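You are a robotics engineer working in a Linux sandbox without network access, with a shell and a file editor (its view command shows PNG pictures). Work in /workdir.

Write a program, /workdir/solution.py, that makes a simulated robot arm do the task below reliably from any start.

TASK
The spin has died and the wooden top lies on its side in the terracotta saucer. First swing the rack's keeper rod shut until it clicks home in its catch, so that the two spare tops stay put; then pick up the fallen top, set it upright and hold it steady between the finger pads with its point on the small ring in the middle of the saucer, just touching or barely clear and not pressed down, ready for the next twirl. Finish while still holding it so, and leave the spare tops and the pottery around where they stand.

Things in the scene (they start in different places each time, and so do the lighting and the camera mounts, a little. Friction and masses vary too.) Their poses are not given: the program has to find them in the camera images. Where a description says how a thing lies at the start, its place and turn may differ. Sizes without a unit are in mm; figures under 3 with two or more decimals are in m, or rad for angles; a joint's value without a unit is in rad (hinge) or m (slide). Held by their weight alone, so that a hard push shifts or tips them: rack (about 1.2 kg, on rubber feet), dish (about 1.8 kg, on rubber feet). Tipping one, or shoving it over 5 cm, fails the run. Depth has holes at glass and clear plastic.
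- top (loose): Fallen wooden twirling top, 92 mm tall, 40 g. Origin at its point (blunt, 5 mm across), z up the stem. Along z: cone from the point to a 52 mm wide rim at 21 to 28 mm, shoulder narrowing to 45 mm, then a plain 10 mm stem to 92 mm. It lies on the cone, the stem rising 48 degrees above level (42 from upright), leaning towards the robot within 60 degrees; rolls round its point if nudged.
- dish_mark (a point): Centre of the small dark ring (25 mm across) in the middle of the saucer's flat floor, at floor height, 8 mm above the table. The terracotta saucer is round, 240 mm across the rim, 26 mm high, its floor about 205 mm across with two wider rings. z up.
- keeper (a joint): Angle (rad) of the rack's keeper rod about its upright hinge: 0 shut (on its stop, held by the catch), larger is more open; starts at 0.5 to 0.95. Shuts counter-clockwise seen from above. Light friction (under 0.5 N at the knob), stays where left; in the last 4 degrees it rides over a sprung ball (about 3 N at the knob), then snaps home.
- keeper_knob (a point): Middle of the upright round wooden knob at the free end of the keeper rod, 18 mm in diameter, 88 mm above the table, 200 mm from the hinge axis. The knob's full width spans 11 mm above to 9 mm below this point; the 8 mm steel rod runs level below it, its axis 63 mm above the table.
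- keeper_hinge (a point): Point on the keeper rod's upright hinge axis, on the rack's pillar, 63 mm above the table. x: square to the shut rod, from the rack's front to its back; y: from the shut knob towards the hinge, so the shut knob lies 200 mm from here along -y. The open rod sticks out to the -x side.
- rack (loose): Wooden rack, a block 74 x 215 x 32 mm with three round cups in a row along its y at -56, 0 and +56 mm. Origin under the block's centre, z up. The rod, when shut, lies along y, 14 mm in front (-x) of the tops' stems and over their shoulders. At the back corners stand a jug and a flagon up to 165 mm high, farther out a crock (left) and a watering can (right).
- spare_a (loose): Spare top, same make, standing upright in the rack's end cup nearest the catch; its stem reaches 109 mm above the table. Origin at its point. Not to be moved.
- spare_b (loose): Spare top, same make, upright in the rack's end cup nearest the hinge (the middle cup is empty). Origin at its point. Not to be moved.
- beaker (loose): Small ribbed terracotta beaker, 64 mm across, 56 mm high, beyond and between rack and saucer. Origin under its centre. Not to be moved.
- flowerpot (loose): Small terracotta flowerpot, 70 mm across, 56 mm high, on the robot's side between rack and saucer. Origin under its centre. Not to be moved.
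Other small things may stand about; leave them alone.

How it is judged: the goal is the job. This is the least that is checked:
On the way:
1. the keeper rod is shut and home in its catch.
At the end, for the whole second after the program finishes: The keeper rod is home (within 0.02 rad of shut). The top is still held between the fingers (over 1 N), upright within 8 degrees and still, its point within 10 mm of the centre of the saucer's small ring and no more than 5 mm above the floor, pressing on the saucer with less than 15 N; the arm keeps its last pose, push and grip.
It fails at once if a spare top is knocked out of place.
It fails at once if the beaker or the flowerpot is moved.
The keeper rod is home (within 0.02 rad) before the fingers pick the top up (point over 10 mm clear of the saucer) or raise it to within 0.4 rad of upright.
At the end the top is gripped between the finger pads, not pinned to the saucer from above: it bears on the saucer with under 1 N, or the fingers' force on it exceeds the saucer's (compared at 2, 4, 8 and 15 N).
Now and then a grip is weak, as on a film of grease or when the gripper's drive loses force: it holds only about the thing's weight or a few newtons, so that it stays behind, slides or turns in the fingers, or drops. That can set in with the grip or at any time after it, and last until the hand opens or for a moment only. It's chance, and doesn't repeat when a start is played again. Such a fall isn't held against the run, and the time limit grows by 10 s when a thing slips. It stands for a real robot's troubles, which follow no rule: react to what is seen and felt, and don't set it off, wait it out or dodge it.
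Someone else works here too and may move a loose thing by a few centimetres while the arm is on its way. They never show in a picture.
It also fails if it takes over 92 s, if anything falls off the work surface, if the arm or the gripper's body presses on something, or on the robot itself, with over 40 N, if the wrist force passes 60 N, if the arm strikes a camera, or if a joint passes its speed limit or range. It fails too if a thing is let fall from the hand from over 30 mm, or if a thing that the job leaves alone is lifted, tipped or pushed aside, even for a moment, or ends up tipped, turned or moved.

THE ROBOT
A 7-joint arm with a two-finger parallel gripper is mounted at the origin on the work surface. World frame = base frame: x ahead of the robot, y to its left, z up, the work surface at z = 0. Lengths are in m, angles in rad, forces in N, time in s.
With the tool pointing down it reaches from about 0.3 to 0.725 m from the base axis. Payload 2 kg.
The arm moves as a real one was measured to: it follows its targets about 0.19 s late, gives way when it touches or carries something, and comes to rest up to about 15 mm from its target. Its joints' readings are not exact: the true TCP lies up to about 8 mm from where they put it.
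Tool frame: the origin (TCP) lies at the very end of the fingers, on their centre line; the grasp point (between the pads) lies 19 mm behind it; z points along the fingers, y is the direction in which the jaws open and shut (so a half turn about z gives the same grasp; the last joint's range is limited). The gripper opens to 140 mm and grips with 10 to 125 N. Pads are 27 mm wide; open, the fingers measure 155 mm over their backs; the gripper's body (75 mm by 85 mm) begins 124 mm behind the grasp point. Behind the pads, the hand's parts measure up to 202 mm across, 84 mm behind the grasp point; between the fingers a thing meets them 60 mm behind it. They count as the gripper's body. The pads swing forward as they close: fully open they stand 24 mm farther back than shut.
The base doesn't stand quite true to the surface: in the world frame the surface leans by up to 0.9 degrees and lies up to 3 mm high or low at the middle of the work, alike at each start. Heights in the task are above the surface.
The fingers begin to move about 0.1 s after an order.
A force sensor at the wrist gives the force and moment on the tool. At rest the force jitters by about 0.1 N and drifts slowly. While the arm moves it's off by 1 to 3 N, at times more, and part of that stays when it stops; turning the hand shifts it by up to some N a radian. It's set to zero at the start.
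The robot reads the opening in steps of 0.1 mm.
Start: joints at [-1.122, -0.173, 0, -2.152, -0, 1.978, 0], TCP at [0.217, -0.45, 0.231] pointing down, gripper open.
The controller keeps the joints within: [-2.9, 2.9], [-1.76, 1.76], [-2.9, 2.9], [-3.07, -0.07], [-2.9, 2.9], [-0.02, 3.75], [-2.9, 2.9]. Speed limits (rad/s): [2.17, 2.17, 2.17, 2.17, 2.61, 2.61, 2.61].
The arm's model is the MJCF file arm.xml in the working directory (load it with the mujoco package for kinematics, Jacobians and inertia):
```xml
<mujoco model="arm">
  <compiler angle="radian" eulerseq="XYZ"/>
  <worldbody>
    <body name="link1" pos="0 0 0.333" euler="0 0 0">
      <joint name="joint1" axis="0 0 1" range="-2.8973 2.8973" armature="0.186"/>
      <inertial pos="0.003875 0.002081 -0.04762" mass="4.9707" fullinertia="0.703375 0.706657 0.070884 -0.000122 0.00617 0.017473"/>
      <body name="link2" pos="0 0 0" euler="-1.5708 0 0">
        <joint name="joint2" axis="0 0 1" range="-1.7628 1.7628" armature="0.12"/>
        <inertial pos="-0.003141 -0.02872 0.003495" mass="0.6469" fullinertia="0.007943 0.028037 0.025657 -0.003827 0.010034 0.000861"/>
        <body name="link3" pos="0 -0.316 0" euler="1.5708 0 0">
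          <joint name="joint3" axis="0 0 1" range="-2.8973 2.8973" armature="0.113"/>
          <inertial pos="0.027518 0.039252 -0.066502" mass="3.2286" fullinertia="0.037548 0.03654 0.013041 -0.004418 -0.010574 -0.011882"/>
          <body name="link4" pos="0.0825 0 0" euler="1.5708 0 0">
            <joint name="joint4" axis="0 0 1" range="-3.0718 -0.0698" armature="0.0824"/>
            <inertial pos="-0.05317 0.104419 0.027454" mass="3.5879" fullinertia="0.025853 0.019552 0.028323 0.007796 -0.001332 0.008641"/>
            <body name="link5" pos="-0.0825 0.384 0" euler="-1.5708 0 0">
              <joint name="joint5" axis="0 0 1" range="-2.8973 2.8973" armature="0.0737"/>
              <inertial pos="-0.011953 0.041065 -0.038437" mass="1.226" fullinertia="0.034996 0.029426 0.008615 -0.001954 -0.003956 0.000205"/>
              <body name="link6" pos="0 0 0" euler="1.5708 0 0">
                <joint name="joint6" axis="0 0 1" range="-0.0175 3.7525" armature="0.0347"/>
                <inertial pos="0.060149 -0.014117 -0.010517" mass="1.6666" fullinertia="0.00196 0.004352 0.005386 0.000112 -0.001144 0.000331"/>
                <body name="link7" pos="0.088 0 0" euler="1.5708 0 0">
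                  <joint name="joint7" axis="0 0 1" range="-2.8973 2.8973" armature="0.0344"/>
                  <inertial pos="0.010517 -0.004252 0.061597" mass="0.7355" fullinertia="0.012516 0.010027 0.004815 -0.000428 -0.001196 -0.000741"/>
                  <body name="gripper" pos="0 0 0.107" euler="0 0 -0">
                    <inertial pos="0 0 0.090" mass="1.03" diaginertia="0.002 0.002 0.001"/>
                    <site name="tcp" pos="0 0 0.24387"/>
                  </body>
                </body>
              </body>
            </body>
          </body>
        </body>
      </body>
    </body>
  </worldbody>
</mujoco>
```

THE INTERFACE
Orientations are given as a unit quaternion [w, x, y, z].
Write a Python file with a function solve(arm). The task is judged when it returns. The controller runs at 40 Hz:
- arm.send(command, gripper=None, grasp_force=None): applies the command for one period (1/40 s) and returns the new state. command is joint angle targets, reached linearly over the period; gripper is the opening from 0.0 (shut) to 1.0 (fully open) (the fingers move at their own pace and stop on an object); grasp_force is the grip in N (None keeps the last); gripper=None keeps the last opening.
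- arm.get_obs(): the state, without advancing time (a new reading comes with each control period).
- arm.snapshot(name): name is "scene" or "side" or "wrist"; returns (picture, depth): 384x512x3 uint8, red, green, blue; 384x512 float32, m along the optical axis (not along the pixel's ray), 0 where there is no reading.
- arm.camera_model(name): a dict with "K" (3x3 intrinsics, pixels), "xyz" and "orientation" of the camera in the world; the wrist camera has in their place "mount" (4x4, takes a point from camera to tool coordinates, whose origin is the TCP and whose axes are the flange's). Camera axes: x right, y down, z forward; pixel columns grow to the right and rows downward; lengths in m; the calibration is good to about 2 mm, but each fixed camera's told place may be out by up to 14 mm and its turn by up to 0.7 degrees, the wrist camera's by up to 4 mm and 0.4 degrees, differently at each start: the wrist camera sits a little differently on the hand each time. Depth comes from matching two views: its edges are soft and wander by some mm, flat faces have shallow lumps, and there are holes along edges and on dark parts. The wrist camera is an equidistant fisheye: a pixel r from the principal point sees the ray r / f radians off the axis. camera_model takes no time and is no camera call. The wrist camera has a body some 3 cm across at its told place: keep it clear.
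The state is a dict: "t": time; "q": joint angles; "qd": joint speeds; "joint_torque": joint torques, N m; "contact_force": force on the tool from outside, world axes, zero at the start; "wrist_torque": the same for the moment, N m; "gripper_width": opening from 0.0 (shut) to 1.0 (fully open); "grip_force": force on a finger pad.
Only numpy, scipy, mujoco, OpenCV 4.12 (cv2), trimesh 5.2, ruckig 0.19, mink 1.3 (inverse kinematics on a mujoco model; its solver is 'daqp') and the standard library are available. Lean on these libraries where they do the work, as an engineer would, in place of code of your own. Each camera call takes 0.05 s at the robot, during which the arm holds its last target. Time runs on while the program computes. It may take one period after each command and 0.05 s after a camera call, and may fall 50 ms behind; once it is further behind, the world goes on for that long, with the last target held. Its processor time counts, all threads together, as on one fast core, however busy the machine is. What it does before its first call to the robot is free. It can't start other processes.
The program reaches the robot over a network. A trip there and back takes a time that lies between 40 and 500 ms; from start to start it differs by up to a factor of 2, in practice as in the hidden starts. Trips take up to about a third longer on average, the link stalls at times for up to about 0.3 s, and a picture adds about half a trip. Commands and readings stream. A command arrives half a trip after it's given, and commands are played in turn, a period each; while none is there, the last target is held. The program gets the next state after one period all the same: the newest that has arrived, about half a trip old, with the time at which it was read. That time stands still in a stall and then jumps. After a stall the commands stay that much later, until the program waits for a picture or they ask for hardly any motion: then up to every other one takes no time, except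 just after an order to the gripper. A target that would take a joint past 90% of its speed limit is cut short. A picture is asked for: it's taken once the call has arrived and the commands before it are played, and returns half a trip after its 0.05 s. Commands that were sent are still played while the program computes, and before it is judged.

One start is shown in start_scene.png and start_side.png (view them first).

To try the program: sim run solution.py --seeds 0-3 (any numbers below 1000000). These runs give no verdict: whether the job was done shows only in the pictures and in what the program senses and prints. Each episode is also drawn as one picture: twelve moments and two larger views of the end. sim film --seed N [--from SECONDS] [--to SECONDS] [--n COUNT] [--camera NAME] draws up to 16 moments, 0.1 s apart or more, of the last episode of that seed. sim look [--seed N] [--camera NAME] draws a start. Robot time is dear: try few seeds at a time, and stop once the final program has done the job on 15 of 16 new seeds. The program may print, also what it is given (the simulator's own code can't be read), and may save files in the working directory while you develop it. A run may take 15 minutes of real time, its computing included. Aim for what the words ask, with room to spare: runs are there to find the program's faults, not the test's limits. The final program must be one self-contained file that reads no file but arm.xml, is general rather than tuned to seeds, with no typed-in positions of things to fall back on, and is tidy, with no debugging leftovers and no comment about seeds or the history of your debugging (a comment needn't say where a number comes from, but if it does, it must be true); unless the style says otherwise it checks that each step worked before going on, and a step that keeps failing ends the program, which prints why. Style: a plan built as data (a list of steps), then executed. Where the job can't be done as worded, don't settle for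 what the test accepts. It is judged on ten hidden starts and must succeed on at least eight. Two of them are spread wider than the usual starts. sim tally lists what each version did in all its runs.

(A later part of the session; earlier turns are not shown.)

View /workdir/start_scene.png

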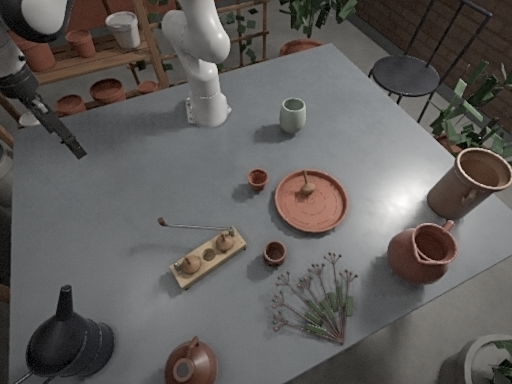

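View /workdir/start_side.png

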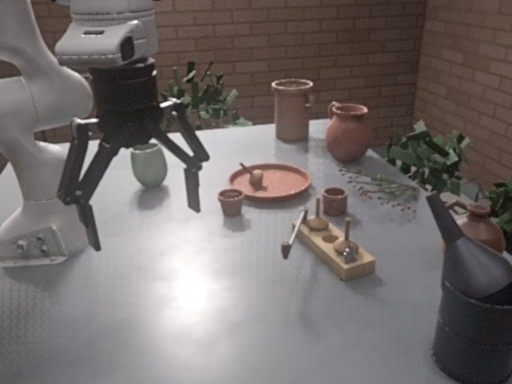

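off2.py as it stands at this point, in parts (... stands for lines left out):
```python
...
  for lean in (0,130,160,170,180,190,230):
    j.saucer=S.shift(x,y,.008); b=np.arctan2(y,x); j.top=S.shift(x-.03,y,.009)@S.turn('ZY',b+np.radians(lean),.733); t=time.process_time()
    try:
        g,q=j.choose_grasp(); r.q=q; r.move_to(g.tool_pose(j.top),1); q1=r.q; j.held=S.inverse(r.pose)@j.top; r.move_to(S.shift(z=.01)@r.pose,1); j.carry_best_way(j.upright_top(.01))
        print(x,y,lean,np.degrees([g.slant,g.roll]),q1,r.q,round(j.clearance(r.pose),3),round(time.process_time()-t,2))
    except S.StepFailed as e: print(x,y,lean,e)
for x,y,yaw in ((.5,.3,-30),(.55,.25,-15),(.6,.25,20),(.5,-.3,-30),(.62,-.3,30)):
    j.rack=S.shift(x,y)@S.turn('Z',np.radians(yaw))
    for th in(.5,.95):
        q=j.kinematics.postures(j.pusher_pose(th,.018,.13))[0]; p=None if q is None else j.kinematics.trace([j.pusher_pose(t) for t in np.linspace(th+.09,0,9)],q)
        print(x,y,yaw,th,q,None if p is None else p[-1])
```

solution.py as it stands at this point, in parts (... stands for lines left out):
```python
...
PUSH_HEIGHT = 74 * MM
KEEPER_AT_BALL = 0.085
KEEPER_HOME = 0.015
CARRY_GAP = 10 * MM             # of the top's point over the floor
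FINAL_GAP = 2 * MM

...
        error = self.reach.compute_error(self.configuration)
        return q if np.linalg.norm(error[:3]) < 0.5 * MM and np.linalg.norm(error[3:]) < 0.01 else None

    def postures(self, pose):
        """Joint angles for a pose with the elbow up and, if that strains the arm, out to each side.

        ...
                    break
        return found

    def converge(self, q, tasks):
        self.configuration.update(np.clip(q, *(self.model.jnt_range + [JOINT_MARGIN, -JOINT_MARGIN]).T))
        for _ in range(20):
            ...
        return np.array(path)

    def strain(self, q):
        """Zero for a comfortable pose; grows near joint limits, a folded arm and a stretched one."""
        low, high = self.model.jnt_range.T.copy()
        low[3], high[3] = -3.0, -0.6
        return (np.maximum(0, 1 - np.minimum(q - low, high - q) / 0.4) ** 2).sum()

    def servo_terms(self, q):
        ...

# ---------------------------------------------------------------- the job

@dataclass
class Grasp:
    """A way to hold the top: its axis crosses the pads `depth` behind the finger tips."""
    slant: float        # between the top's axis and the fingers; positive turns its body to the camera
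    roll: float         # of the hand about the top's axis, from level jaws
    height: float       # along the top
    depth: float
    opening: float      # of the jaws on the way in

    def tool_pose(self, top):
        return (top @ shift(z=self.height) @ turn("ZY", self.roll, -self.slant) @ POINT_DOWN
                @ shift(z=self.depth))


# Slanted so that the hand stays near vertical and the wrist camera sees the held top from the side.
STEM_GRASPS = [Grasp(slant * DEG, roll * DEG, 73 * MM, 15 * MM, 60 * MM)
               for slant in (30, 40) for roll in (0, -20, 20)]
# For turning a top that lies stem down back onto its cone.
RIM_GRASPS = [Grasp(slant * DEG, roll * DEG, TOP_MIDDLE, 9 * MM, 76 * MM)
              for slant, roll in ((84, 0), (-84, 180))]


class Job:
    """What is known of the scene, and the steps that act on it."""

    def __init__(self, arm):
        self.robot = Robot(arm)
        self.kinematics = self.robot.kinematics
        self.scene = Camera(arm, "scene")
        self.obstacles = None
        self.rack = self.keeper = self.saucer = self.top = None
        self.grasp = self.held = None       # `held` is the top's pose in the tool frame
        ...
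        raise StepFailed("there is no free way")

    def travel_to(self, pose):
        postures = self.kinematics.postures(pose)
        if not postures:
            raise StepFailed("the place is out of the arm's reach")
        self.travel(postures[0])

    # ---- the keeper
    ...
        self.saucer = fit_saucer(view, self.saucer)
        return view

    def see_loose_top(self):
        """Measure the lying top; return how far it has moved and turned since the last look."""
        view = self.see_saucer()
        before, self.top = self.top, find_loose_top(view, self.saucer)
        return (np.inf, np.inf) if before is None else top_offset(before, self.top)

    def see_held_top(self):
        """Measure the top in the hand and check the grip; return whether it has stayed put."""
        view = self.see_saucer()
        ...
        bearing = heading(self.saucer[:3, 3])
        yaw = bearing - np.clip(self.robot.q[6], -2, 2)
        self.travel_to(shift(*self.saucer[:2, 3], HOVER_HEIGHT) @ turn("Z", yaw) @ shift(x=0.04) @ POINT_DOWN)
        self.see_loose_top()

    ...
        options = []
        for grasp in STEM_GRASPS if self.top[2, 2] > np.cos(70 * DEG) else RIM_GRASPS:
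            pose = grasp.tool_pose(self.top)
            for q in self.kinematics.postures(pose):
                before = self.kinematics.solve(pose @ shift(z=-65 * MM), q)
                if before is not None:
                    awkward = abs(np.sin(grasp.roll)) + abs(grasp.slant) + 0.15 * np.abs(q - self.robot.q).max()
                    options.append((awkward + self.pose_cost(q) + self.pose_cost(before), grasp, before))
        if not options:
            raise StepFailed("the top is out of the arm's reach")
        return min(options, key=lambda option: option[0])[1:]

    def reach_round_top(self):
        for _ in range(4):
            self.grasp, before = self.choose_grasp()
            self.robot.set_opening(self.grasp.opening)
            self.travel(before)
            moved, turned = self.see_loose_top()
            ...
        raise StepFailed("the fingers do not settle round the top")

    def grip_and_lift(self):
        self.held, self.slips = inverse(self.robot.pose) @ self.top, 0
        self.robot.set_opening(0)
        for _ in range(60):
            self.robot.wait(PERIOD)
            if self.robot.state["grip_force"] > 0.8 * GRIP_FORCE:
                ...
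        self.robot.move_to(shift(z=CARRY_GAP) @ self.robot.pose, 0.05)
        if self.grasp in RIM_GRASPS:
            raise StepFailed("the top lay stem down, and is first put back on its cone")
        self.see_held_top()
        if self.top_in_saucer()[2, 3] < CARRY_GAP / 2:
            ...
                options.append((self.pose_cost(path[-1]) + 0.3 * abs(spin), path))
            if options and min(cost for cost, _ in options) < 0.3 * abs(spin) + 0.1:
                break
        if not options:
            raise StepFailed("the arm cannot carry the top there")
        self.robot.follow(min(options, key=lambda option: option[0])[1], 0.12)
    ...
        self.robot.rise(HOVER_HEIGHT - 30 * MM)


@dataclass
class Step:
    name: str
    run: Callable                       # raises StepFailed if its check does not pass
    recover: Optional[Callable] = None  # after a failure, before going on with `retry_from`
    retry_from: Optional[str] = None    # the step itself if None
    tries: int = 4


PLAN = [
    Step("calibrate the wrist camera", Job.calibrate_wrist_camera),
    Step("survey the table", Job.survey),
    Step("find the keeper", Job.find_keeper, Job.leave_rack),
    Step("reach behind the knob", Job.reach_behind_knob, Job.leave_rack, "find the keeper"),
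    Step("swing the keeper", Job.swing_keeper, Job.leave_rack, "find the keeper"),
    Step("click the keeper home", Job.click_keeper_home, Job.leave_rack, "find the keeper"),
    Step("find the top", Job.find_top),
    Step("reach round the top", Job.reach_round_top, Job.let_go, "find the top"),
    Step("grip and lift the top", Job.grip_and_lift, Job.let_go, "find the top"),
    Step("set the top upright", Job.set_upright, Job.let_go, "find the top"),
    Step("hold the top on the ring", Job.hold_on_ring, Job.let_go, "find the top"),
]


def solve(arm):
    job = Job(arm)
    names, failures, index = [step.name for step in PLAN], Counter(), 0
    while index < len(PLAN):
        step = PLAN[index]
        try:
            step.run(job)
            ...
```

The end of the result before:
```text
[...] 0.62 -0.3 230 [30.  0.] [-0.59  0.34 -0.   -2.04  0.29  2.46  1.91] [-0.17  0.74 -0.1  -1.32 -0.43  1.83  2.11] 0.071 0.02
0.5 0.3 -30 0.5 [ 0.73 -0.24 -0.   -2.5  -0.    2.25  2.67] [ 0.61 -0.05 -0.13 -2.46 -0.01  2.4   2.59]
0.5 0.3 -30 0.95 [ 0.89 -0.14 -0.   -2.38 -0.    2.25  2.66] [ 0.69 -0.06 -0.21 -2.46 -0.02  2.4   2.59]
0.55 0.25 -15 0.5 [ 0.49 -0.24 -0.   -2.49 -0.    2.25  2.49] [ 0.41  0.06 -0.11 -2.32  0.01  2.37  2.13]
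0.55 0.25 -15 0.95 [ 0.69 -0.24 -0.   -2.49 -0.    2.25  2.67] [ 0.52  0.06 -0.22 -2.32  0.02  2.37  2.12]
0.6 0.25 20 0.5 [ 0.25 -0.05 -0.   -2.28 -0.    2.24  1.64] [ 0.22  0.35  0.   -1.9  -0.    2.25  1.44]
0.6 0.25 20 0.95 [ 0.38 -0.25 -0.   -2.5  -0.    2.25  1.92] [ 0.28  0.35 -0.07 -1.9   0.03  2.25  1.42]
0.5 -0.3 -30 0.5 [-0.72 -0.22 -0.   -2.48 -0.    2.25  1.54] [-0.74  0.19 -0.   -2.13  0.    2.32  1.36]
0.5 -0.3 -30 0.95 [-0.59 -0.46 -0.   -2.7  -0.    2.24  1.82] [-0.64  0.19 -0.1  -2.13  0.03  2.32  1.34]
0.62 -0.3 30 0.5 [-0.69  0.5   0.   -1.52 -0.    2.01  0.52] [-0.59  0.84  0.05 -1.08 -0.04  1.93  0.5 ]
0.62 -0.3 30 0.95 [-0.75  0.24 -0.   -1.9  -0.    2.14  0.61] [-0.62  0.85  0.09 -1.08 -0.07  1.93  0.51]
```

```bash
cd /workdir; python - <<'E'
s=open('solution.py').read()
s=s.replace("-1.7, 1.7  ","-1.2, 1.2  ")
a=s.index('    def postures(');b=s.index('    def converge(')
s=s[:a]+'''    def solve_afresh(self, pose):
        """Joint angles for a pose with the elbow up; None if it is out of reach."""
        bearing = heading(pose[:3, 3])
        last = (bearing - heading(pose[:3, 0]) + np.pi) % (2 * np.pi) - np.pi
        seed = np.array([bearing, 0.2, 0, -2.1, 0, 2.3, last])
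        self.reach.set_target(mink.SE3.from_matrix(pose))
        self.posture.set_target(seed)
        return self.solve(pose, self.converge(seed, [self.reach, self.posture]))

'''+s[b:]
s=s.replace('''        postures = self.kinematics.postures(pose)
        if not postures:
            raise StepFailed("the place is out of the arm's reach")
        self.travel(postures[0])''','''        q = self.kinematics.solve_afresh(pose)
        if q is None:
            raise StepFailed("the place is out of the arm's reach")
        self.travel(q)''')
a=s.index('            for q in self.kinematics.postures(pose)');b=s.index('        if not options:\n            raise StepFailed("the top is out')
s=s[:a]+'''            q = self.kinematics.solve_afresh(pose)
            before = None if q is None else self.kinematics.solve(pose @ shift(z=-65 * MM), q)
            if before is not None:
                cost = grasp.awkwardness + 0.15 * np.abs(q - self.robot.q).max()
                options.append((cost + self.pose_cost(q) + self.pose_cost(before), grasp, before))
'''+s[b:]
s=s.replace("/ 0.4) ** 2).sum()","/ 0.4) ** 2).sum() + 0.3 * q[2] ** 2").replace("grows near joint limits, a folded arm and a stretched one","grows near limits, folded, stretched or with the elbow out")
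a=s.index('@dataclass\nclass Grasp');b=s.index('class Job')
s=s[:a]+'''@dataclass
class Grasp:
    """A way to hold the top: its axis crosses the pads `depth` behind the finger tips."""
    slant: float        # between the top's axis and the fingers; positive turns its body to the camera
    roll: float         # of the hand about the top's axis, from level jaws
    swing: float        # by which the closing jaws roll the top round its point
    height: float       # along the top
    depth: float

    @property
    def awkwardness(self):
        return abs(self.slant) + abs(np.sin(self.roll)) + 1.5 * abs(self.swing)

    def swung(self, top):
        return shift(*top[:3, 3]) @ turn("Z", self.swing) @ shift(*-top[:3, 3]) @ top

    def tool_pose(self, top):
        return (self.swung(top) @ shift(z=self.height) @ turn("ZY", self.roll, -self.slant) @ POINT_DOWN
                @ shift(z=self.depth))


# Slanted so that the hand stays near vertical and the wrist camera sees the held top from the side.
# A swing is needed for a stem that points at the base, where the last joint's range has its gap.
STEM_GRASPS = [Grasp(slant * DEG, roll * DEG, swing * DEG, 73 * MM, 15 * MM)
               for slant in (30, 40) for roll in (0, -20, 20) for swing in (0, -10, 10, -20, 20)]
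# For turning a top that lies stem down back onto its cone.
RIM_GRASPS = [Grasp(slant * DEG, roll * DEG, 0, TOP_MIDDLE, 9 * MM) for slant, roll in ((84, 0), (-84, 180))]


'''+s[b:]
s=s.replace("self.robot.set_opening(self.grasp.opening)","self.robot.set_opening(APPROACH_OPENING)").replace("CARRY_GAP = 10","APPROACH_OPENING = 76 * MM\nCARRY_GAP = 10")
s=s.replace('''inverse(self.robot.pose) @ self.top, 0
        self.robot.set_opening(0)
''','''inverse(self.robot.pose) @ self.grasp.swung(self.top), 0
        for opening in np.linspace(APPROACH_OPENING, 0, 40):
            self.robot.set_opening(opening)
''')
open('solution.py','w').write(s)
E
sed -i 's/kinematics.postures(j.pusher_pose(th,.018,.13))\[0\]/kinematics.solve_afresh(j.pusher_pose(th,.018,.13))/; s/g.slant,g.roll/g.slant,g.roll,g.swing/; s/@j.top; r.move/@g.swung(j.top); r.move/' off2.py; OMP_NUM_THREADS=1 python off2.py | head -42
cat > tail.py <<'E'

# ======== development harness
import pickle, time, os
np.set_printoptions(linewidth=200,suppress=True,precision=1)
class Rec:
    def __init__(s,a): s.a=a; s.log=[]; s.shots=[]; s.job=None
    def __getattr__(s,n): return getattr(s.a,n)
    def send(s,c,**k):
        o=s.a.send(c,**k); s.log.append((c,o,s.job.robot.q.copy())); return o
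    def snapshot(s,n):
        r=s.a.snapshot(n); j=s.job; s.shots.append((n,r[0],r[1],s.a.get_obs(),dict(rack=j.rack,saucer=j.saucer,top=j.top,held=j.held,mount=j.robot.wrist.pose,ref=j.robot.q.copy(),n=len(s.log)))); return r
def wrap(name,fmt):
    f=getattr(Job,name)
    def g(self,*a,**k):
        r=f(self,*a,**k); R=self.robot.arm; st=self.robot.state
        e=(self.kinematics.pose(st['q'])[:3,3]-self.kinematics.pose(R.shots[-1][4]['ref'])[:3,3])/MM
        print(f"  {st['t']:.1f} #{len(R.shots)-1} {name}",fmt(self,r),'err',e,'F',st['contact_force']); return r
    setattr(Job,name,g)
wrap('see_rack',lambda j,r:f"{j.rack[:3,3]/MM} yaw {heading(j.rack[:3,0])/DEG:.1f} k {j.keeper:.3f}")
wrap('see_loose_top',lambda j,r:f"S{j.saucer[:3,3]/MM} {j.top_in_saucer()[:3,3]/MM} lean {heading(j.top[:3,2])/DEG:.0f} tilt {np.arccos(j.top_in_saucer()[2,2])/DEG:.1f}")
wrap('see_held_top',lambda j,r:f"{r} {j.top_in_saucer()[:3,3]/MM} tilt {np.arccos(j.top_in_saucer()[2,2])/DEG:.1f} held {j.held[:3,3]/MM} {j.held[:2,2]/DEG} w {j.robot.opening/MM:.1f} g {j.robot.state['grip_force']:.0f}")
_i=Job.__init__
def _init(self,arm): _i(self,arm); arm.job=self
Job.__init__=_init
_solve=solve
def extra(job): pass
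def solve(arm):
    R=Rec(arm)
    try:
        _solve(R); g=R.job.grasp; print(g and np.array([g.slant,g.roll,g.swing])/DEG,R.job.robot.q); extra(R.job)
    finally:
        name=f'data/run_{int(time.time()*1000)%10**9}.pkl'; print(name)
        pickle.dump(dict(cams={n:arm.camera_model(n) for n in('scene','side','wrist')},shots=R.shots,log=R.log),open(name,'wb'))
E
cat > touch.py <<'E'
def extra(job):
    r=job.robot
    if job.held is None: return
    for k in range(5):
        r.move_to(shift(z=-1*MM)@r.pose,.02); job.see_held_top()
        if r.state['contact_force'][2]>5: break
E
cat solution.py tail.py touch.py > dev.py; sim run dev.py --seeds 1
```

```text
0.38 0.2 0 [30.  0.  0.] [ 0.51  0.11 -0.   -2.29  0.01  2.19  0.02] [ 0.44 -0.04  0.36 -2.48 -0.6   2.18  2.29] 0.06 0.07
0.38 0.2 130 [ 40.  20. -10.] [ 0.72 -0.09  0.   -2.55 -0.16  2.26 -2.01] [ 0.42  0.23 -0.31 -2.17  0.59  1.82 -2.62] 0.081 0.08
0.38 0.2 160 [ 40.   0. -20.] [ 0.62 -0.32  0.   -2.83 -0.04  2.54 -2.27] [ 0.51 -0.01 -0.45 -2.51  0.82  2.12 -2.4 ] 0.081 0.09
0.38 0.2 170 [ 40.   0. -20.] [ 0.6  -0.34  0.   -2.85 -0.04  2.54 -2.47] [ 0.46  0.08 -0.39 -2.4   0.74  2.01 -2.47] 0.081 0.08
0.38 0.2 180 [ 40. -20.  20.] [ 0.33 -0.28 -0.   -2.79  0.34  2.42  2.63] [ 0.54  0.08  0.36 -2.4  -0.74  2.01  2.47] 0.047 0.06
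0.38 0.2 190 [ 40. -20.  20.] [ 0.32 -0.24 -0.   -2.73  0.31  2.38  2.48] [ 0.54  0.23  0.31 -2.17 -0.59  1.82  2.62] 0.05 0.07
0.38 0.2 230 [ 40. -20.   0.] [ 0.31 -0.15 -0.   -2.62  0.22  2.3   2.19] [ 0.55  0.08  0.35 -2.4  -0.74  2.01  2.47] 0.047 0.08
0.45 0.22 0 [30.  0.  0.] [ 0.48  0.29 -0.   -2.03  0.01  2.11  0.02] [ 0.62 -0.04  0.06 -2.53 -0.86  2.46  1.96] 0.086 0.06
0.45 0.22 130 [30.  0.  0.] [ 0.63 -0.13  0.01 -2.67 -0.36  2.61 -1.77] [ 0.47  0.22 -0.29 -2.15  0.59  2.02 -2.38] 0.086 0.05
0.45 0.22 160 [ 40.   0. -10.] [ 0.55 -0.13  0.   -2.63 -0.04  2.54 -2.49] [ 0.32  0.24 -0.24 -2.17  0.77  1.97 -2.42] 0.081 0.07
0.45 0.22 170 [ 40.   0. -20.] [ 0.55 -0.13  0.   -2.63 -0.04  2.54 -2.49] [ 0.32  0.24 -0.24 -2.17  0.77  1.97 -2.42] 0.081 0.08
0.45 0.22 180 [ 30.  20. -20.] [ 0.63 -0.17  0.01 -2.72 -0.53  2.6  -2.44] [ 0.45  0.33 -0.23 -1.96  0.46  1.86 -2.57] 0.086 0.08
0.45 0.22 190 [40.  0. 20.] [ 0.42 -0.13 -0.   -2.64  0.03  2.54  2.56] [ 0.62  0.47  0.15 -1.8  -0.52  1.68  2.62] 0.081 0.06
0.45 0.22 230 [30.  0.  0.] [ 0.34 -0.14 -0.01 -2.69  0.36  2.63  1.84] [ 0.46  0.21  0.27 -2.15 -0.59  2.03  2.37] 0.086 0.05
0.55 0.25 0 [30.  0.  0.] [ 0.44  0.58 -0.   -1.57  0.    1.94  0.02] [ 0.43  0.09 -0.   -2.58  0.    3.19 -0.  ] 0.086 0.04
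0.55 0.25 130 [30.  0.  0.] [ 0.58  0.13  0.   -2.34 -0.33  2.55 -1.85] [ 0.23  0.69  0.02 -1.36  0.31  1.64 -2.53] 0.086 0.04
0.55 0.25 160 [30.  0.  0.] [ 0.5   0.04  0.01 -2.49 -0.21  2.72 -2.53] [ 0.28  0.69 -0.04 -1.36  0.35  1.63 -2.55] 0.086 0.05
0.55 0.25 170 [ 30.   0. -10.] [ 0.5   0.04  0.01 -2.49 -0.21  2.72 -2.53] [ 0.28  0.69 -0.04 -1.36  0.35  1.63 -2.55] 0.086 0.06
0.55 0.25 180 [ 30.   0. -20.] [ 0.5   0.04  0.01 -2.49 -0.21  2.72 -2.53] [ 0.28  0.69 -0.04 -1.36  0.35  1.63 -2.55] 0.086 0.06
0.55 0.25 190 [30.  0. 20.] [ 0.38  0.06 -0.01 -2.46  0.26  2.68  2.34] [ 0.61  0.62  0.02 -1.49 -0.4   1.73  2.44] 0.086 0.07
0.55 0.25 230 [30.  0.  0.] [ 0.32  0.12 -0.   -2.36  0.33  2.57  1.89] [ 0.63  0.69 -0.04 -1.36 -0.31  1.64  2.52] 0.086 0.05
0.48 -0.28 0 [30.  0.  0.] [-0.55  0.44  0.   -1.8  -0.01  2.03 -0.02] [-0.41 -0.01 -0.09 -2.55 -1.08  2.84  1.54] 0.086 0.06
0.48 -0.28 130 [30.  0.  0.] [-0.43  0.    0.01 -2.51 -0.35  2.61 -1.87] [-0.67  0.53 -0.06 -1.63  0.35  1.72 -2.59] 0.085 0.05
0.48 -0.28 160 [ 30.   0. -10.] [-0.49 -0.06  0.01 -2.62 -0.28  2.72 -2.32] [-0.66  0.47 -0.1  -1.73  0.43  1.8  -2.5 ] 0.086 0.05
0.48 -0.28 170 [ 30.   0. -20.] [-0.49 -0.06  0.01 -2.62 -0.28  2.72 -2.32] [-0.66  0.47 -0.1  -1.73  0.43  1.8  -2.5 ] 0.086 0.06
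0.48 -0.28 180 [ 30.   0. -20.] [-0.52 -0.08  0.01 -2.65 -0.2   2.76 -2.59] [-0.65  0.53 -0.08 -1.63  0.36  1.72 -2.6 ] 0.085 0.06
0.48 -0.28 190 [30.  0. 10.] [-0.61 -0.08 -0.01 -2.64  0.23  2.75  2.5 ] [-0.43  0.53  0.11 -1.63 -0.38  1.72  2.61] 0.086 0.06
0.48 -0.28 230 [30.  0.  0.] [-0.7   0.01 -0.01 -2.49  0.35  2.59  1.8 ] [-0.41  0.53  0.08 -1.63 -0.36  1.72  2.6 ] 0.086 0.05
0.62 0.3 0 [40.  0.  0.] [ 0.47  0.68  0.   -1.43  0.    2.07  0.02] [ 0.45  0.31 -0.01 -2.42 -0.01  3.42  0.01] 0.081 0.06
0.62 0.3 130 [30.  0.  0.] [ 0.59  0.34  0.   -2.04 -0.29  2.46 -1.91] [ 0.17  0.74  0.1  -1.32  0.43  1.83 -2.11] 0.055 0.06
0.62 0.3 160 [30.  0.  0.] [ 0.52  0.25  0.   -2.2  -0.18  2.63 -2.57] [ 0.24  0.74  0.   -1.31  0.49  1.81 -2.14] 0.055 0.07
0.62 0.3 170 [ 30.   0. -10.] [ 0.52  0.25  0.   -2.2  -0.18  2.63 -2.57] [ 0.24  0.74  0.   -1.31  0.49  1.81 -2.14] 0.055 0.06
0.62 0.3 180 [ 30.   0. -20.] [ 0.52  0.25  0.   -2.2  -0.18  2.63 -2.57] [ 0.24  0.74  0.   -1.31  0.49  1.81 -2.14] 0.055 0.06
0.62 0.3 190 [30.  0. 20.] [ 0.4   0.27 -0.   -2.17  0.22  2.6   2.38] [ 0.69  0.64 -0.03 -1.49 -0.53  1.96  2.03] 0.085 0.06
0.62 0.3 230 [30.  0.  0.] [ 0.35  0.33 -0.   -2.05  0.28  2.48  1.95] [ 0.74  0.74 -0.11 -1.32 -0.43  1.83  2.11] 0.074 0.06
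0.62 -0.3 0 [40.  0.  0.] [-0.47  0.68 -0.   -1.43 -0.    2.07 -0.02] [-0.45  0.31  0.01 -2.42  0.01  3.42 -0.01] 0.081 0.08
0.62 -0.3 130 [30.  0.  0.] [-0.35  0.33  0.   -2.05 -0.28  2.48 -1.95] [-0.72  0.49  0.09 -1.78  0.63  2.25 -1.82] 0.086 0.07
0.62 -0.3 160 [ 30.   0. -10.] [-0.4   0.27  0.   -2.17 -0.22  2.6  -2.38] [-0.69  0.64  0.03 -1.49  0.53  1.96 -2.03] 0.06 0.07
0.62 -0.3 170 [ 30.   0. -20.] [-0.4   0.27  0.   -2.17 -0.22  2.6  -2.38] [-0.69  0.64  0.03 -1.49  0.53  1.96 -2.03] 0.06 0.06
0.62 -0.3 180 [ 30.   0. -20.] [-0.42  0.25  0.   -2.21 -0.16  2.64 -2.63] [-0.63  0.49 -0.01 -1.77  0.68  2.22 -1.85] 0.086 0.06
0.62 -0.3 190 [30.  0. 10.] [-0.52  0.25 -0.   -2.2   0.18  2.63  2.57] [-0.24  0.74 -0.   -1.31 -0.49  1.81  2.14] 0.071 0.06
0.62 -0.3 230 [30.  0.  0.] [-0.59  0.34 -0.   -2.04  0.29  2.46  1.91] [-0.17  0.74 -0.1  -1.32 -0.43  1.83  2.11] 0.071 0.06
seed 1: ran (31.02 s, 0.8 s of it while the program computed)
  peaks (forces smoothed over 0.04 s; joint_speed as a share of its limit): {'wrist_N': 3.42, 'joint_speed': 0.65}
  printed:
      2.0 #2 see_rack [ 560.5 -220.5    2.4] yaw 11.7 k 0.624 err [0.2 1.6 0. ] F [-0.3 -0.1  0. ]
      3.2 #3 see_rack [ 560.1 -219.4    2.5] yaw 11.8 k 0.619 err [0.  0.7 0.2] F [0.1 0.1 0.1]
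      4.8 #4 see_rack [ 560.3 -217.9    2.4] yaw 11.8 k 0.621 err [-0.2  0.6  0.4] F [-0.2  0.   0.1]
      7.5 #5 see_rack [ 560.  -219.4    1.8] yaw 12.1 k 0.087 err [-0.7 -0.3  0.7] F [-0.6 -0.3  0.2]
      9.2 #6 see_rack [ 559.6 -219.8    1.8] yaw 11.4 k -0.006 err [-0.5  1.4  1.2] F [-1.6  0.4  1. ]
      11.6 #7 see_rack [ 559.3 -221.1    1.9] yaw 11.2 k -0.009 err [-0.4  0.2  0.3] F [ 0. -0. -0.]
      14.1 #8 see_loose_top S[604.4 283.8  10.3] [-25.5  -9.1   0.5] lean 139 tilt 41.7 err [-0.2 -1.2  0.2] F [ 0.2  0.1 -0. ]
      16.7 #9 see_loose_top S[603.4 289.1  11.9] [-25.8  -8.2   0.7] lean 140 tilt 41.6 err [-0.8 -0.3  0.7] F [-0.4  0.4 -0.1]
      18.5 #10 see_loose_top S[602.7 289.   11.5] [-25.6  -8.4   0.7] lean 140 tilt 41.8 err [-0.5 -0.5  0.7] F [-0.5  0.3  0.3]
      20.9 #11 see_held_top True [-25.6  -8.5   9.6] tilt 41.3 held [-36.    0.5  49.3] [28.5 -0.6] w 7.6 g 39 err [-0.1 -0.2 -0.9] F [-0.4  0.4 -0.6]
      23.3 #12 see_held_top True [ 0.   4.1 13. ] tilt 0.5 held [-36.1   0.7  49.3] [28.4 -0.9] w 7.6 g 39 err [ 0.2 -1.5 -0.9] F [-0.7  0.4 -0.2]
      24.8 #13 see_held_top True [-0.1  1.   2.6] tilt 0.4 held [-36.1   0.4  49.3] [28.5 -0.4] w 7.6 g 39 err [0.  1.  0.7] F [-0.3  0.5 -0.1]
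    the top is held 1.0 mm from the ring's centre, 2.6 mm over the floor, 0.4 degrees from upright
    done after 24.8 s
    [30.  0.  0.] [ 0.2  0.8  0.1 -1.2  0.3  1.7 -2.3]
      25.8 #14 see_held_top True [0.1 1.3 1.6] tilt 0.1 held [-36.    0.7  49.3] [28.5 -0.7] w 7.6 g 39 err [ 0. -0.  0.] F [-0.3  0.4 -0.2]
      26.7 #15 see_held_top True [0.1 1.  0.5] tilt 0.2 held [-36.3   0.5  49.3] [28.6 -0.6] w 7.6 g 39 err [-0.  0.  0.] F [-0.3  0.4 -0.2]
      27.7 #16 see_held_top True [ 0.   1.  -0.5] tilt 0.5 held [-36.2   0.4  49.4] [28.5 -0.3] w 7.6 g 39 err [-0. -0.  0.] F [-0.4  0.3 -0.3]
      28.6 #17 see_held_top True [ 0.   1.2 -0.4] tilt 0.3 held [-36.    0.5  49.4] [28.4 -0.6] w 7.6 g 39 err [-0.  -0.   0.9] F [-0.2  0.2  0.3]
      29.6 #18 see_held_top True [-0.1  0.9 -0.6] tilt 0.7 held [-36.3   0.2  49.3] [28.6 -0.1] w 7.6 g 39 err [-0. -0.  1.] F [-0.3  0.2  0.9]
    data/run_219199078.pkl
seed 1 drawn, picture: /workdir/pics/film_5_1.png
1 run
```

View /workdir/pics/film_5_1.png

```bash
cd /workdir; cat > shots.py <<'E'
import pickle,sys,cv2,numpy as np
o=pickle.load(open(sys.argv[1],'rb'));I=[o['shots'][int(i)][1][...,::-1] for i in sys.argv[2:]]
while len(I)%3: I.append(I[0]*0)
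cv2.imwrite('m.png',np.vstack([np.hstack(I[i:i+3]) for i in range(0,len(I),3)]))
E
python shots.py data/run_219199078.pkl 3 4 5 6 7 9 10 11 13; cat solution.py tail.py > dev.py; sim run dev.py --seeds 2-5
```

View /workdir/m.png

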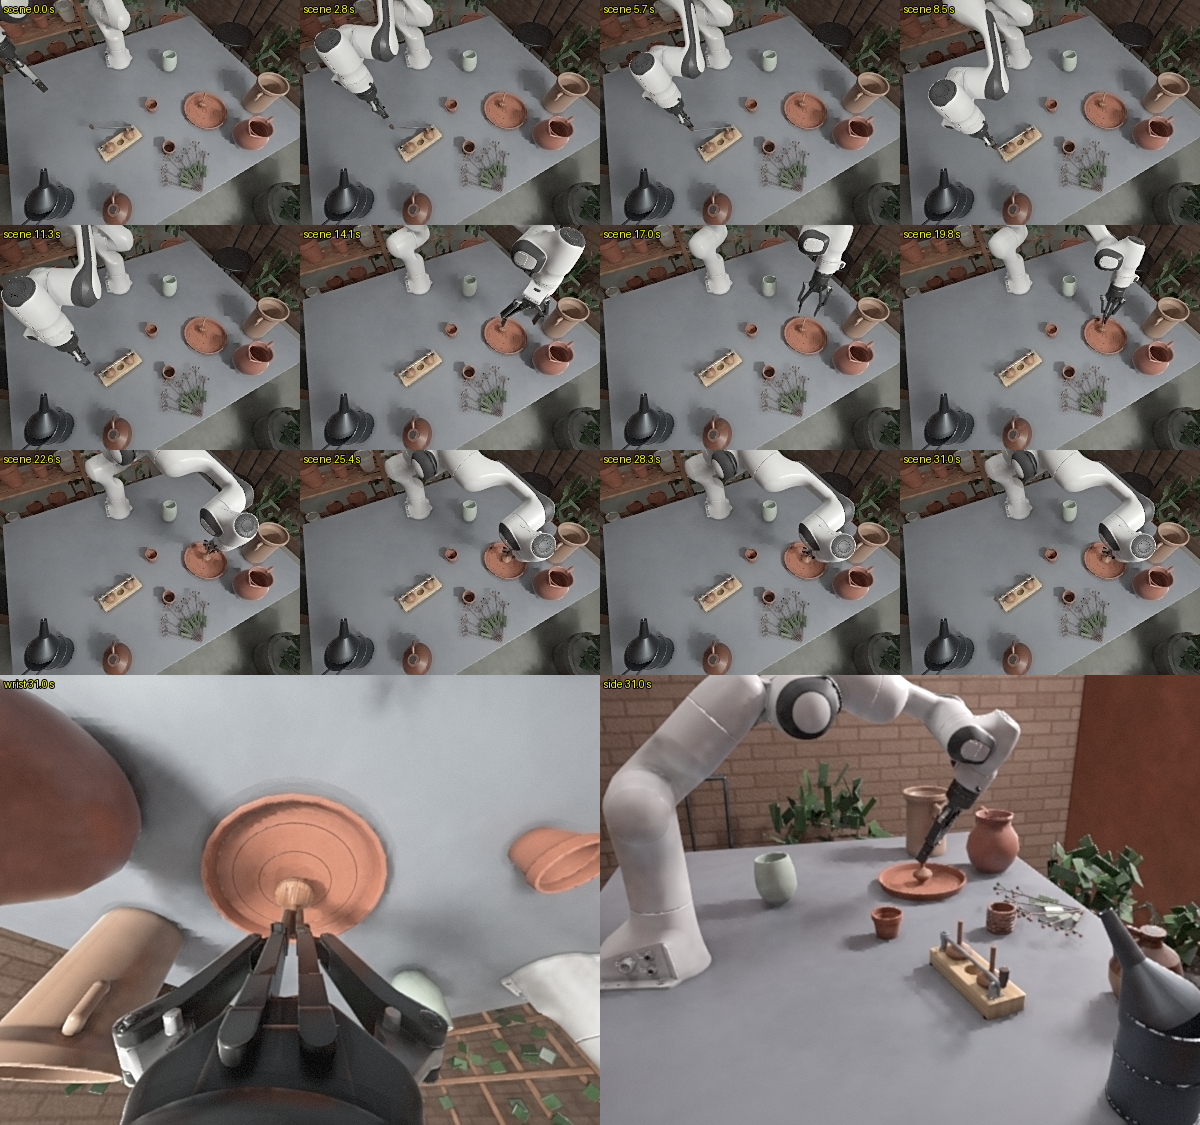

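```text
seed 2: ran (26.7 s, 0.65 s of it while the program computed)
  peaks (forces smoothed over 0.04 s; joint_speed as a share of its limit): {'wrist_N': 3.18, 'joint_speed': 0.6}
  printed:
      3.2 #2 see_rack [591.  191.9   2.6] yaw -10.3 k 0.586 err [-1.   0.1 -0.1] F [-0.  -0.3 -0. ]
      4.5 #3 see_rack [590.  192.7   2.6] yaw -10.2 k 0.590 err [-1.  -0.2  0.1] F [ 0.1 -0.   0.4]
      6.2 #4 see_rack [589.1 193.8   2.5] yaw -10.4 k 0.583 err [-0.9 -0.5  0.3] F [-0.1 -0.2  0.3]
      9.1 #5 see_rack [588.8 191.9   0.8] yaw -10.1 k 0.093 err [-1.6 -1.1  0.1] F [-0.4 -0.5  0.1]
      10.9 #6 see_rack [588.4 191.5   0.6] yaw -10.5 k -0.004 err [ 0.1 -0.   1.9] F [-2.1 -0.4  1.9]
      13.4 #7 see_rack [589.2 190.6   0.7] yaw -10.6 k -0.007 err [-0.7  0.  -0. ] F [-0.1 -0.1 -0.1]
      15.4 #8 see_loose_top S[ 510.8 -299.6   10.5] [41.9 39.7  0.9] lean -170 tilt 41.4 err [-0.3  0.3 -0.2] F [-0.1  0.1  0.1]
      16.9 #9 see_loose_top S[ 510.4 -298.6   11.2] [41.7 40.6  1. ] lean -167 tilt 41.7 err [-0.8  0.8 -0.1] F [-0.3 -0.2  0.1]
      18.7 #10 see_loose_top S[ 510.3 -297.7   11. ] [41.9 40.   0.8] lean -168 tilt 41.3 err [-0.8  0.9  0.2] F [-0.2  0.1  0.3]
      21.5 #11 see_held_top True [41.5 40.9  9.5] tilt 41.2 held [-36.8  -0.2  49.1] [28.3  0.3] w 7.8 g 39 err [ 0.1  0.2 -0.9] F [-0.2 -0.  -0.5]
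      23.9 #12 see_held_top True [0.2 2.7 9.9] tilt 0.7 held [-37.3  -0.2  49.1] [28.6  0.1] w 7.8 g 39 err [ 0.3  1.4 -1. ] F [-0.4 -0.2 -0.2]
      25.3 #13 see_held_top True [-0.3 -0.2  2.4] tilt 0.2 held [-37.2  -0.1  49. ] [28.5  0. ] w 7.8 g 39 err [-0.1 -0.   0.3] F [-0.2 -0.2 -0.1]
    the top is held 0.3 mm from the ring's centre, 2.4 mm over the floor, 0.2 degrees from upright
    done after 25.3 s
    [30.  0.  0.] [-0.3  0.7 -0.1 -1.4 -0.2  1.6  2.6]
    data/run_219277934.pkl
seed 3: ran (25.78 s, 0.92 s of it while the program computed)
  peaks (forces smoothed over 0.04 s; joint_speed as a share of its limit): {'wrist_N': 3.19, 'joint_speed': 0.65}
  printed:
      2.2 #2 see_rack [ 547.3 -219.2    4.2] yaw 2.0 k 0.627 err [ 0.7  0.8 -0.7] F [-0.1 -0.2 -0.3]
      3.5 #3 see_rack [ 547.3 -218.4    4. ] yaw 2.1 k 0.629 err [-0.1  0.7  0.1] F [-0.  -0.2 -0.1]
      5.1 #4 see_rack [ 547.5 -217.     3.9] yaw 2.3 k 0.632 err [-0.2  0.7  0.4] F [-0.1 -0.   0. ]
      8.0 #5 see_rack [ 547.  -218.6    3.3] yaw 2.6 k 0.088 err [-0.8 -0.2  0.6] F [-0.5 -0.3 -0. ]
      9.7 #6 see_rack [ 546.8 -219.     3.3] yaw 2.3 k -0.004 err [-0.1  1.5  1.3] F [-1.7  0.2  0.9]
      12.1 #7 see_rack [ 545.9 -220.3    3.4] yaw 2.0 k -0.010 err [-0.3  0.3  0.3] F [-0.  -0.  -0.3]
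      14.6 #8 see_loose_top S[487.  272.6  12.1] [51.4 26.1  0.9] lean -148 tilt 41.8 err [-0.3 -1.3  0.5] F [ 0.  -0.2 -0.4]
      16.8 #9 see_loose_top S[485.1 273.5  12.7] [51.1 25.6  0.8] lean -149 tilt 41.7 err [-1.1 -0.9 -0. ] F [-0.1 -0.  -0.1]
      18.6 #10 see_loose_top S[484.3 273.8  12.5] [51.1 26.2  0.8] lean -148 tilt 41.4 err [-1.1 -1.2  0.2] F [ 0.1 -0.3  0. ]
      21.1 #11 see_held_top True [51.1 26.3  9.8] tilt 41.7 held [-38.2   0.5  49.1] [28.7 -0.1] w 7.6 g 39 err [-0.2  0.3 -0.8] F [ 0.  -0.1 -0.7]
      23.1 #12 see_held_top True [-3.  -2.3 10.2] tilt 0.2 held [-38.3   0.6  49.1] [28.5 -0.2] w 7.6 g 39 err [-1.   0.3 -0.8] F [ 0.2 -0.2 -0.6]
      24.4 #13 see_held_top True [ 0.1 -0.4  2.4] tilt 0.3 held [-38.2   0.7  49.1] [28.3 -0. ] w 7.6 g 39 err [ 0.2 -0.4  0.3] F [-0.1  0.  -0.4]
    the top is held 0.4 mm from the ring's centre, 2.4 mm over the floor, 0.3 degrees from upright
    done after 24.4 s
    [30.  0. 20.] [ 0.7  0.5  0.  -1.6 -0.4  1.7  2.6]
    data/run_219275723.pkl
seed 4: ran (28.79 s, 0.78 s of it while the program computed)
  peaks (forces smoothed over 0.04 s; joint_speed as a share of its limit): {'wrist_N': 2.99, 'joint_speed': 0.65}
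  printed:
      3.1 #2 see_rack [620.4 203.4   0.4] yaw -10.3 k 0.766 err [-1.3  0.8 -0.1] F [ 0.1  0.2 -0. ]
      4.4 #3 see_rack [619.9 205.2   0.6] yaw -10.3 k 0.772 err [-0.7 -0.4 -0.2] F [0.1 0.1 0.2]
      6.1 #4 see_rack [619.3 206.    0.3] yaw -10.1 k 0.776 err [-0.9 -0.8  0.3] F [0.1 0.3 0.1]
      9.3 #5 see_rack [618.1 202.5  -1.3] yaw -9.7 k 0.091 err [-1.5 -1.   0.2] F [-0.5 -0.1  0.3]
      11.1 #6 see_rack [617.1 202.1  -1.4] yaw -10.1 k -0.010 err [0.  0.8 1.7] F [-2.   0.4  1.3]
      13.5 #7 see_rack [618.3 201.1  -1.2] yaw -10.3 k -0.005 err [-0.7 -0.1  0.1] F [-0.   0.2 -0.1]
      15.4 #8 see_loose_top S[ 596.3 -193.9    8.3] [-8.8 33.4  0.7] lean 136 tilt 42.0 err [-0.6  0.  -0.1] F [ 0.   0.1 -0. ]
      19.1 #9 see_loose_top S[ 599.2 -190.     9.7] [-8.4 35.1  0.7] lean 140 tilt 41.6 err [-0.7  0.5 -0. ] F [0.4 0.3 0.2]
      20.9 #10 see_loose_top S[ 598.7 -189.5    9.3] [-8.5 35.1  0.7] lean 140 tilt 41.3 err [-0.8  0.5  0.3] F [0.2 0.4 0.2]
      23.4 #11 see_held_top True [-8.  35.1  9.6] tilt 41.4 held [-36.7   0.6  49.1] [28.5 -0.3] w 7.8 g 39 err [-0.  -0.2 -0.8] F [ 0.3  0.3 -0.4]
      26.0 #12 see_held_top True [ 3.5  3.1 12.7] tilt 0.3 held [-36.6   0.4  49.2] [28.3 -0.3] w 7.8 g 39 err [-0.2 -0.5 -0.6] F [ 0.5  0.3 -0.3]
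      27.4 #13 see_held_top True [0.7 0.3 2.8] tilt 0.1 held [-36.7   0.5  49.1] [28.4 -0.2] w 7.8 g 39 err [0.4 0.7 0.9] F [ 0.3  0.4 -0.2]
    the top is held 0.7 mm from the ring's centre, 2.8 mm over the floor, 0.1 degrees from upright
    done after 27.4 s
    [30.  0.  0.] [-0.5  0.7 -0.  -1.3  0.3  1.6 -2.5]
    data/run_219281184.pkl
seed 5: ran (45.0 s, 0.8 s of it while the program computed)
  peaks (forces smoothed over 0.04 s; joint_speed as a share of its limit): {'wrist_N': 3.11, 'joint_speed': 0.65}
  printed:
      2.3 #2 see_rack [ 546.6 -222.6   -0.2] yaw -5.4 k 0.533 err [ 0.1  1.1 -0.1] F [ 0.  -0.2 -0.2]
      3.5 #3 see_rack [ 546.2 -221.    -0.2] yaw -5.3 k 0.527 err [-0.1  0.8  0.2] F [ 0.1 -0.3  0.1]
      5.1 #4 see_rack [ 546.4 -220.2    0. ] yaw -5.4 k 0.528 err [-0.4  0.5  0.4] F [ 0.2 -0.1  0.2]
      7.7 #5 see_rack [ 545.3 -220.9   -0.9] yaw -5.3 k 0.084 err [-0.9 -0.1  0.5] F [-0.4 -0.2 -0.1]
      9.4 #6 see_rack [ 544.9 -221.1   -1. ] yaw -5.5 k -0.005 err [0.5 1.1 1.5] F [-1.4  0.4  1.1]
      11.8 #7 see_rack [ 544.7 -222.3   -1.1] yaw -5.4 k -0.006 err [-0.3  0.3  0.2] F [ 0.1 -0.1 -0.2]
      13.7 #8 see_loose_top S[550.2  98.8   7.2] [34.7 -9.5  1.2] lean -143 tilt 42.2 err [-0.6 -0.8  0.4] F [ 0.1 -0.4 -0.1]
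      15.7 #9 see_loose_top S[549.4  99.9   7.9] [33.6 -8.7  1.4] lean -143 tilt 42.4 err [-1.1 -0.1 -0.1] F [ 0.3 -0.2  0. ]
      17.6 #10 see_loose_top S[549.  100.6   7.9] [33.2 -8.8  1.1] lean -142 tilt 41.5 err [-1.2 -0.3  0.2] F [ 0.2 -0.2  0.2]
    20.1 s, could not grip and lift the top: the grip is weak (1.9 N)
      24.3 #12 see_loose_top S[550.3  99.2   7.3] [10.6  1.   1.5] lean -154 tilt 42.5 err [-0.7  0.  -0.2] F [ 0.1 -0.  -0.1]
      26.0 #13 see_loose_top S[549.7 100.4   8.4] [9.9 1.3 1.1] lean -153 tilt 42.0 err [-1.1 -0.2 -0.3] F [ 0.3 -0.3  0.3]
      27.8 #14 see_loose_top S[549.  100.9   8.2] [9.9 1.4 1. ] lean -153 tilt 41.5 err [-1.2 -0.3  0.2] F [ 0.1 -0.3  0.2]
    30.3 s, could not grip and lift the top: the grip is weak (2.1 N)
      34.3 #16 see_loose_top S[550.3  99.2   7.3] [9.3 5.8 1.4] lean -145 tilt 42.5 err [-0.7  0.1 -0.2] F [0.1 0.  0.1]
      35.9 #17 see_loose_top S[549.6 100.6   8.5] [8.9 5.7 1.3] lean -145 tilt 42.2 err [-1.1 -0.4 -0.3] F [ 0.1 -0.2  0.2]
      37.7 #18 see_loose_top S[549.1 101.2   8.3] [8.6 6.  1. ] lean -144 tilt 41.5 err [-1.2 -0.3  0.2] F [ 0.1 -0.6  0.2]
      40.2 #19 see_held_top True [8.3 6.2 9.7] tilt 41.2 held [-37.1   0.5  49. ] [27.9 -0.3] w 7.8 g 39 err [-0.1  0.4 -1.1] F [ 0.1 -0.4 -0.6]
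      42.3 #20 see_held_top True [-1.7  1.9  9.9] tilt 0.7 held [-37.4   0.4  49. ] [28.1 -0.1] w 7.8 g 39 err [-0.8  0.7 -0.9] F [ 0.  -0.1 -0.5]
      43.6 #21 see_held_top True [ 0.5 -0.4  2. ] tilt 0.2 held [-37.4   0.4  49.1] [28.1 -0.2] w 7.8 g 39 err [ 0.2 -0.3  0.2] F [ 0.2  0.1 -0.5]
    the top is held 0.6 mm from the ring's centre, 2.0 mm over the floor, 0.2 degrees from upright
    done after 43.6 s
    [30.  0.  0.] [ 0.3  0.5  0.1 -1.7 -0.4  1.8  2.6]
    data/run_219321621.pkl
seed 2 drawn, picture: /workdir/pics/film_9_2.png
seed 3 drawn, picture: /workdir/pics/film_9_3.png
seed 4 drawn, picture: /workdir/pics/film_9_4.png
seed 5 drawn, picture: /workdir/pics/film_9_5.png
4 run
```

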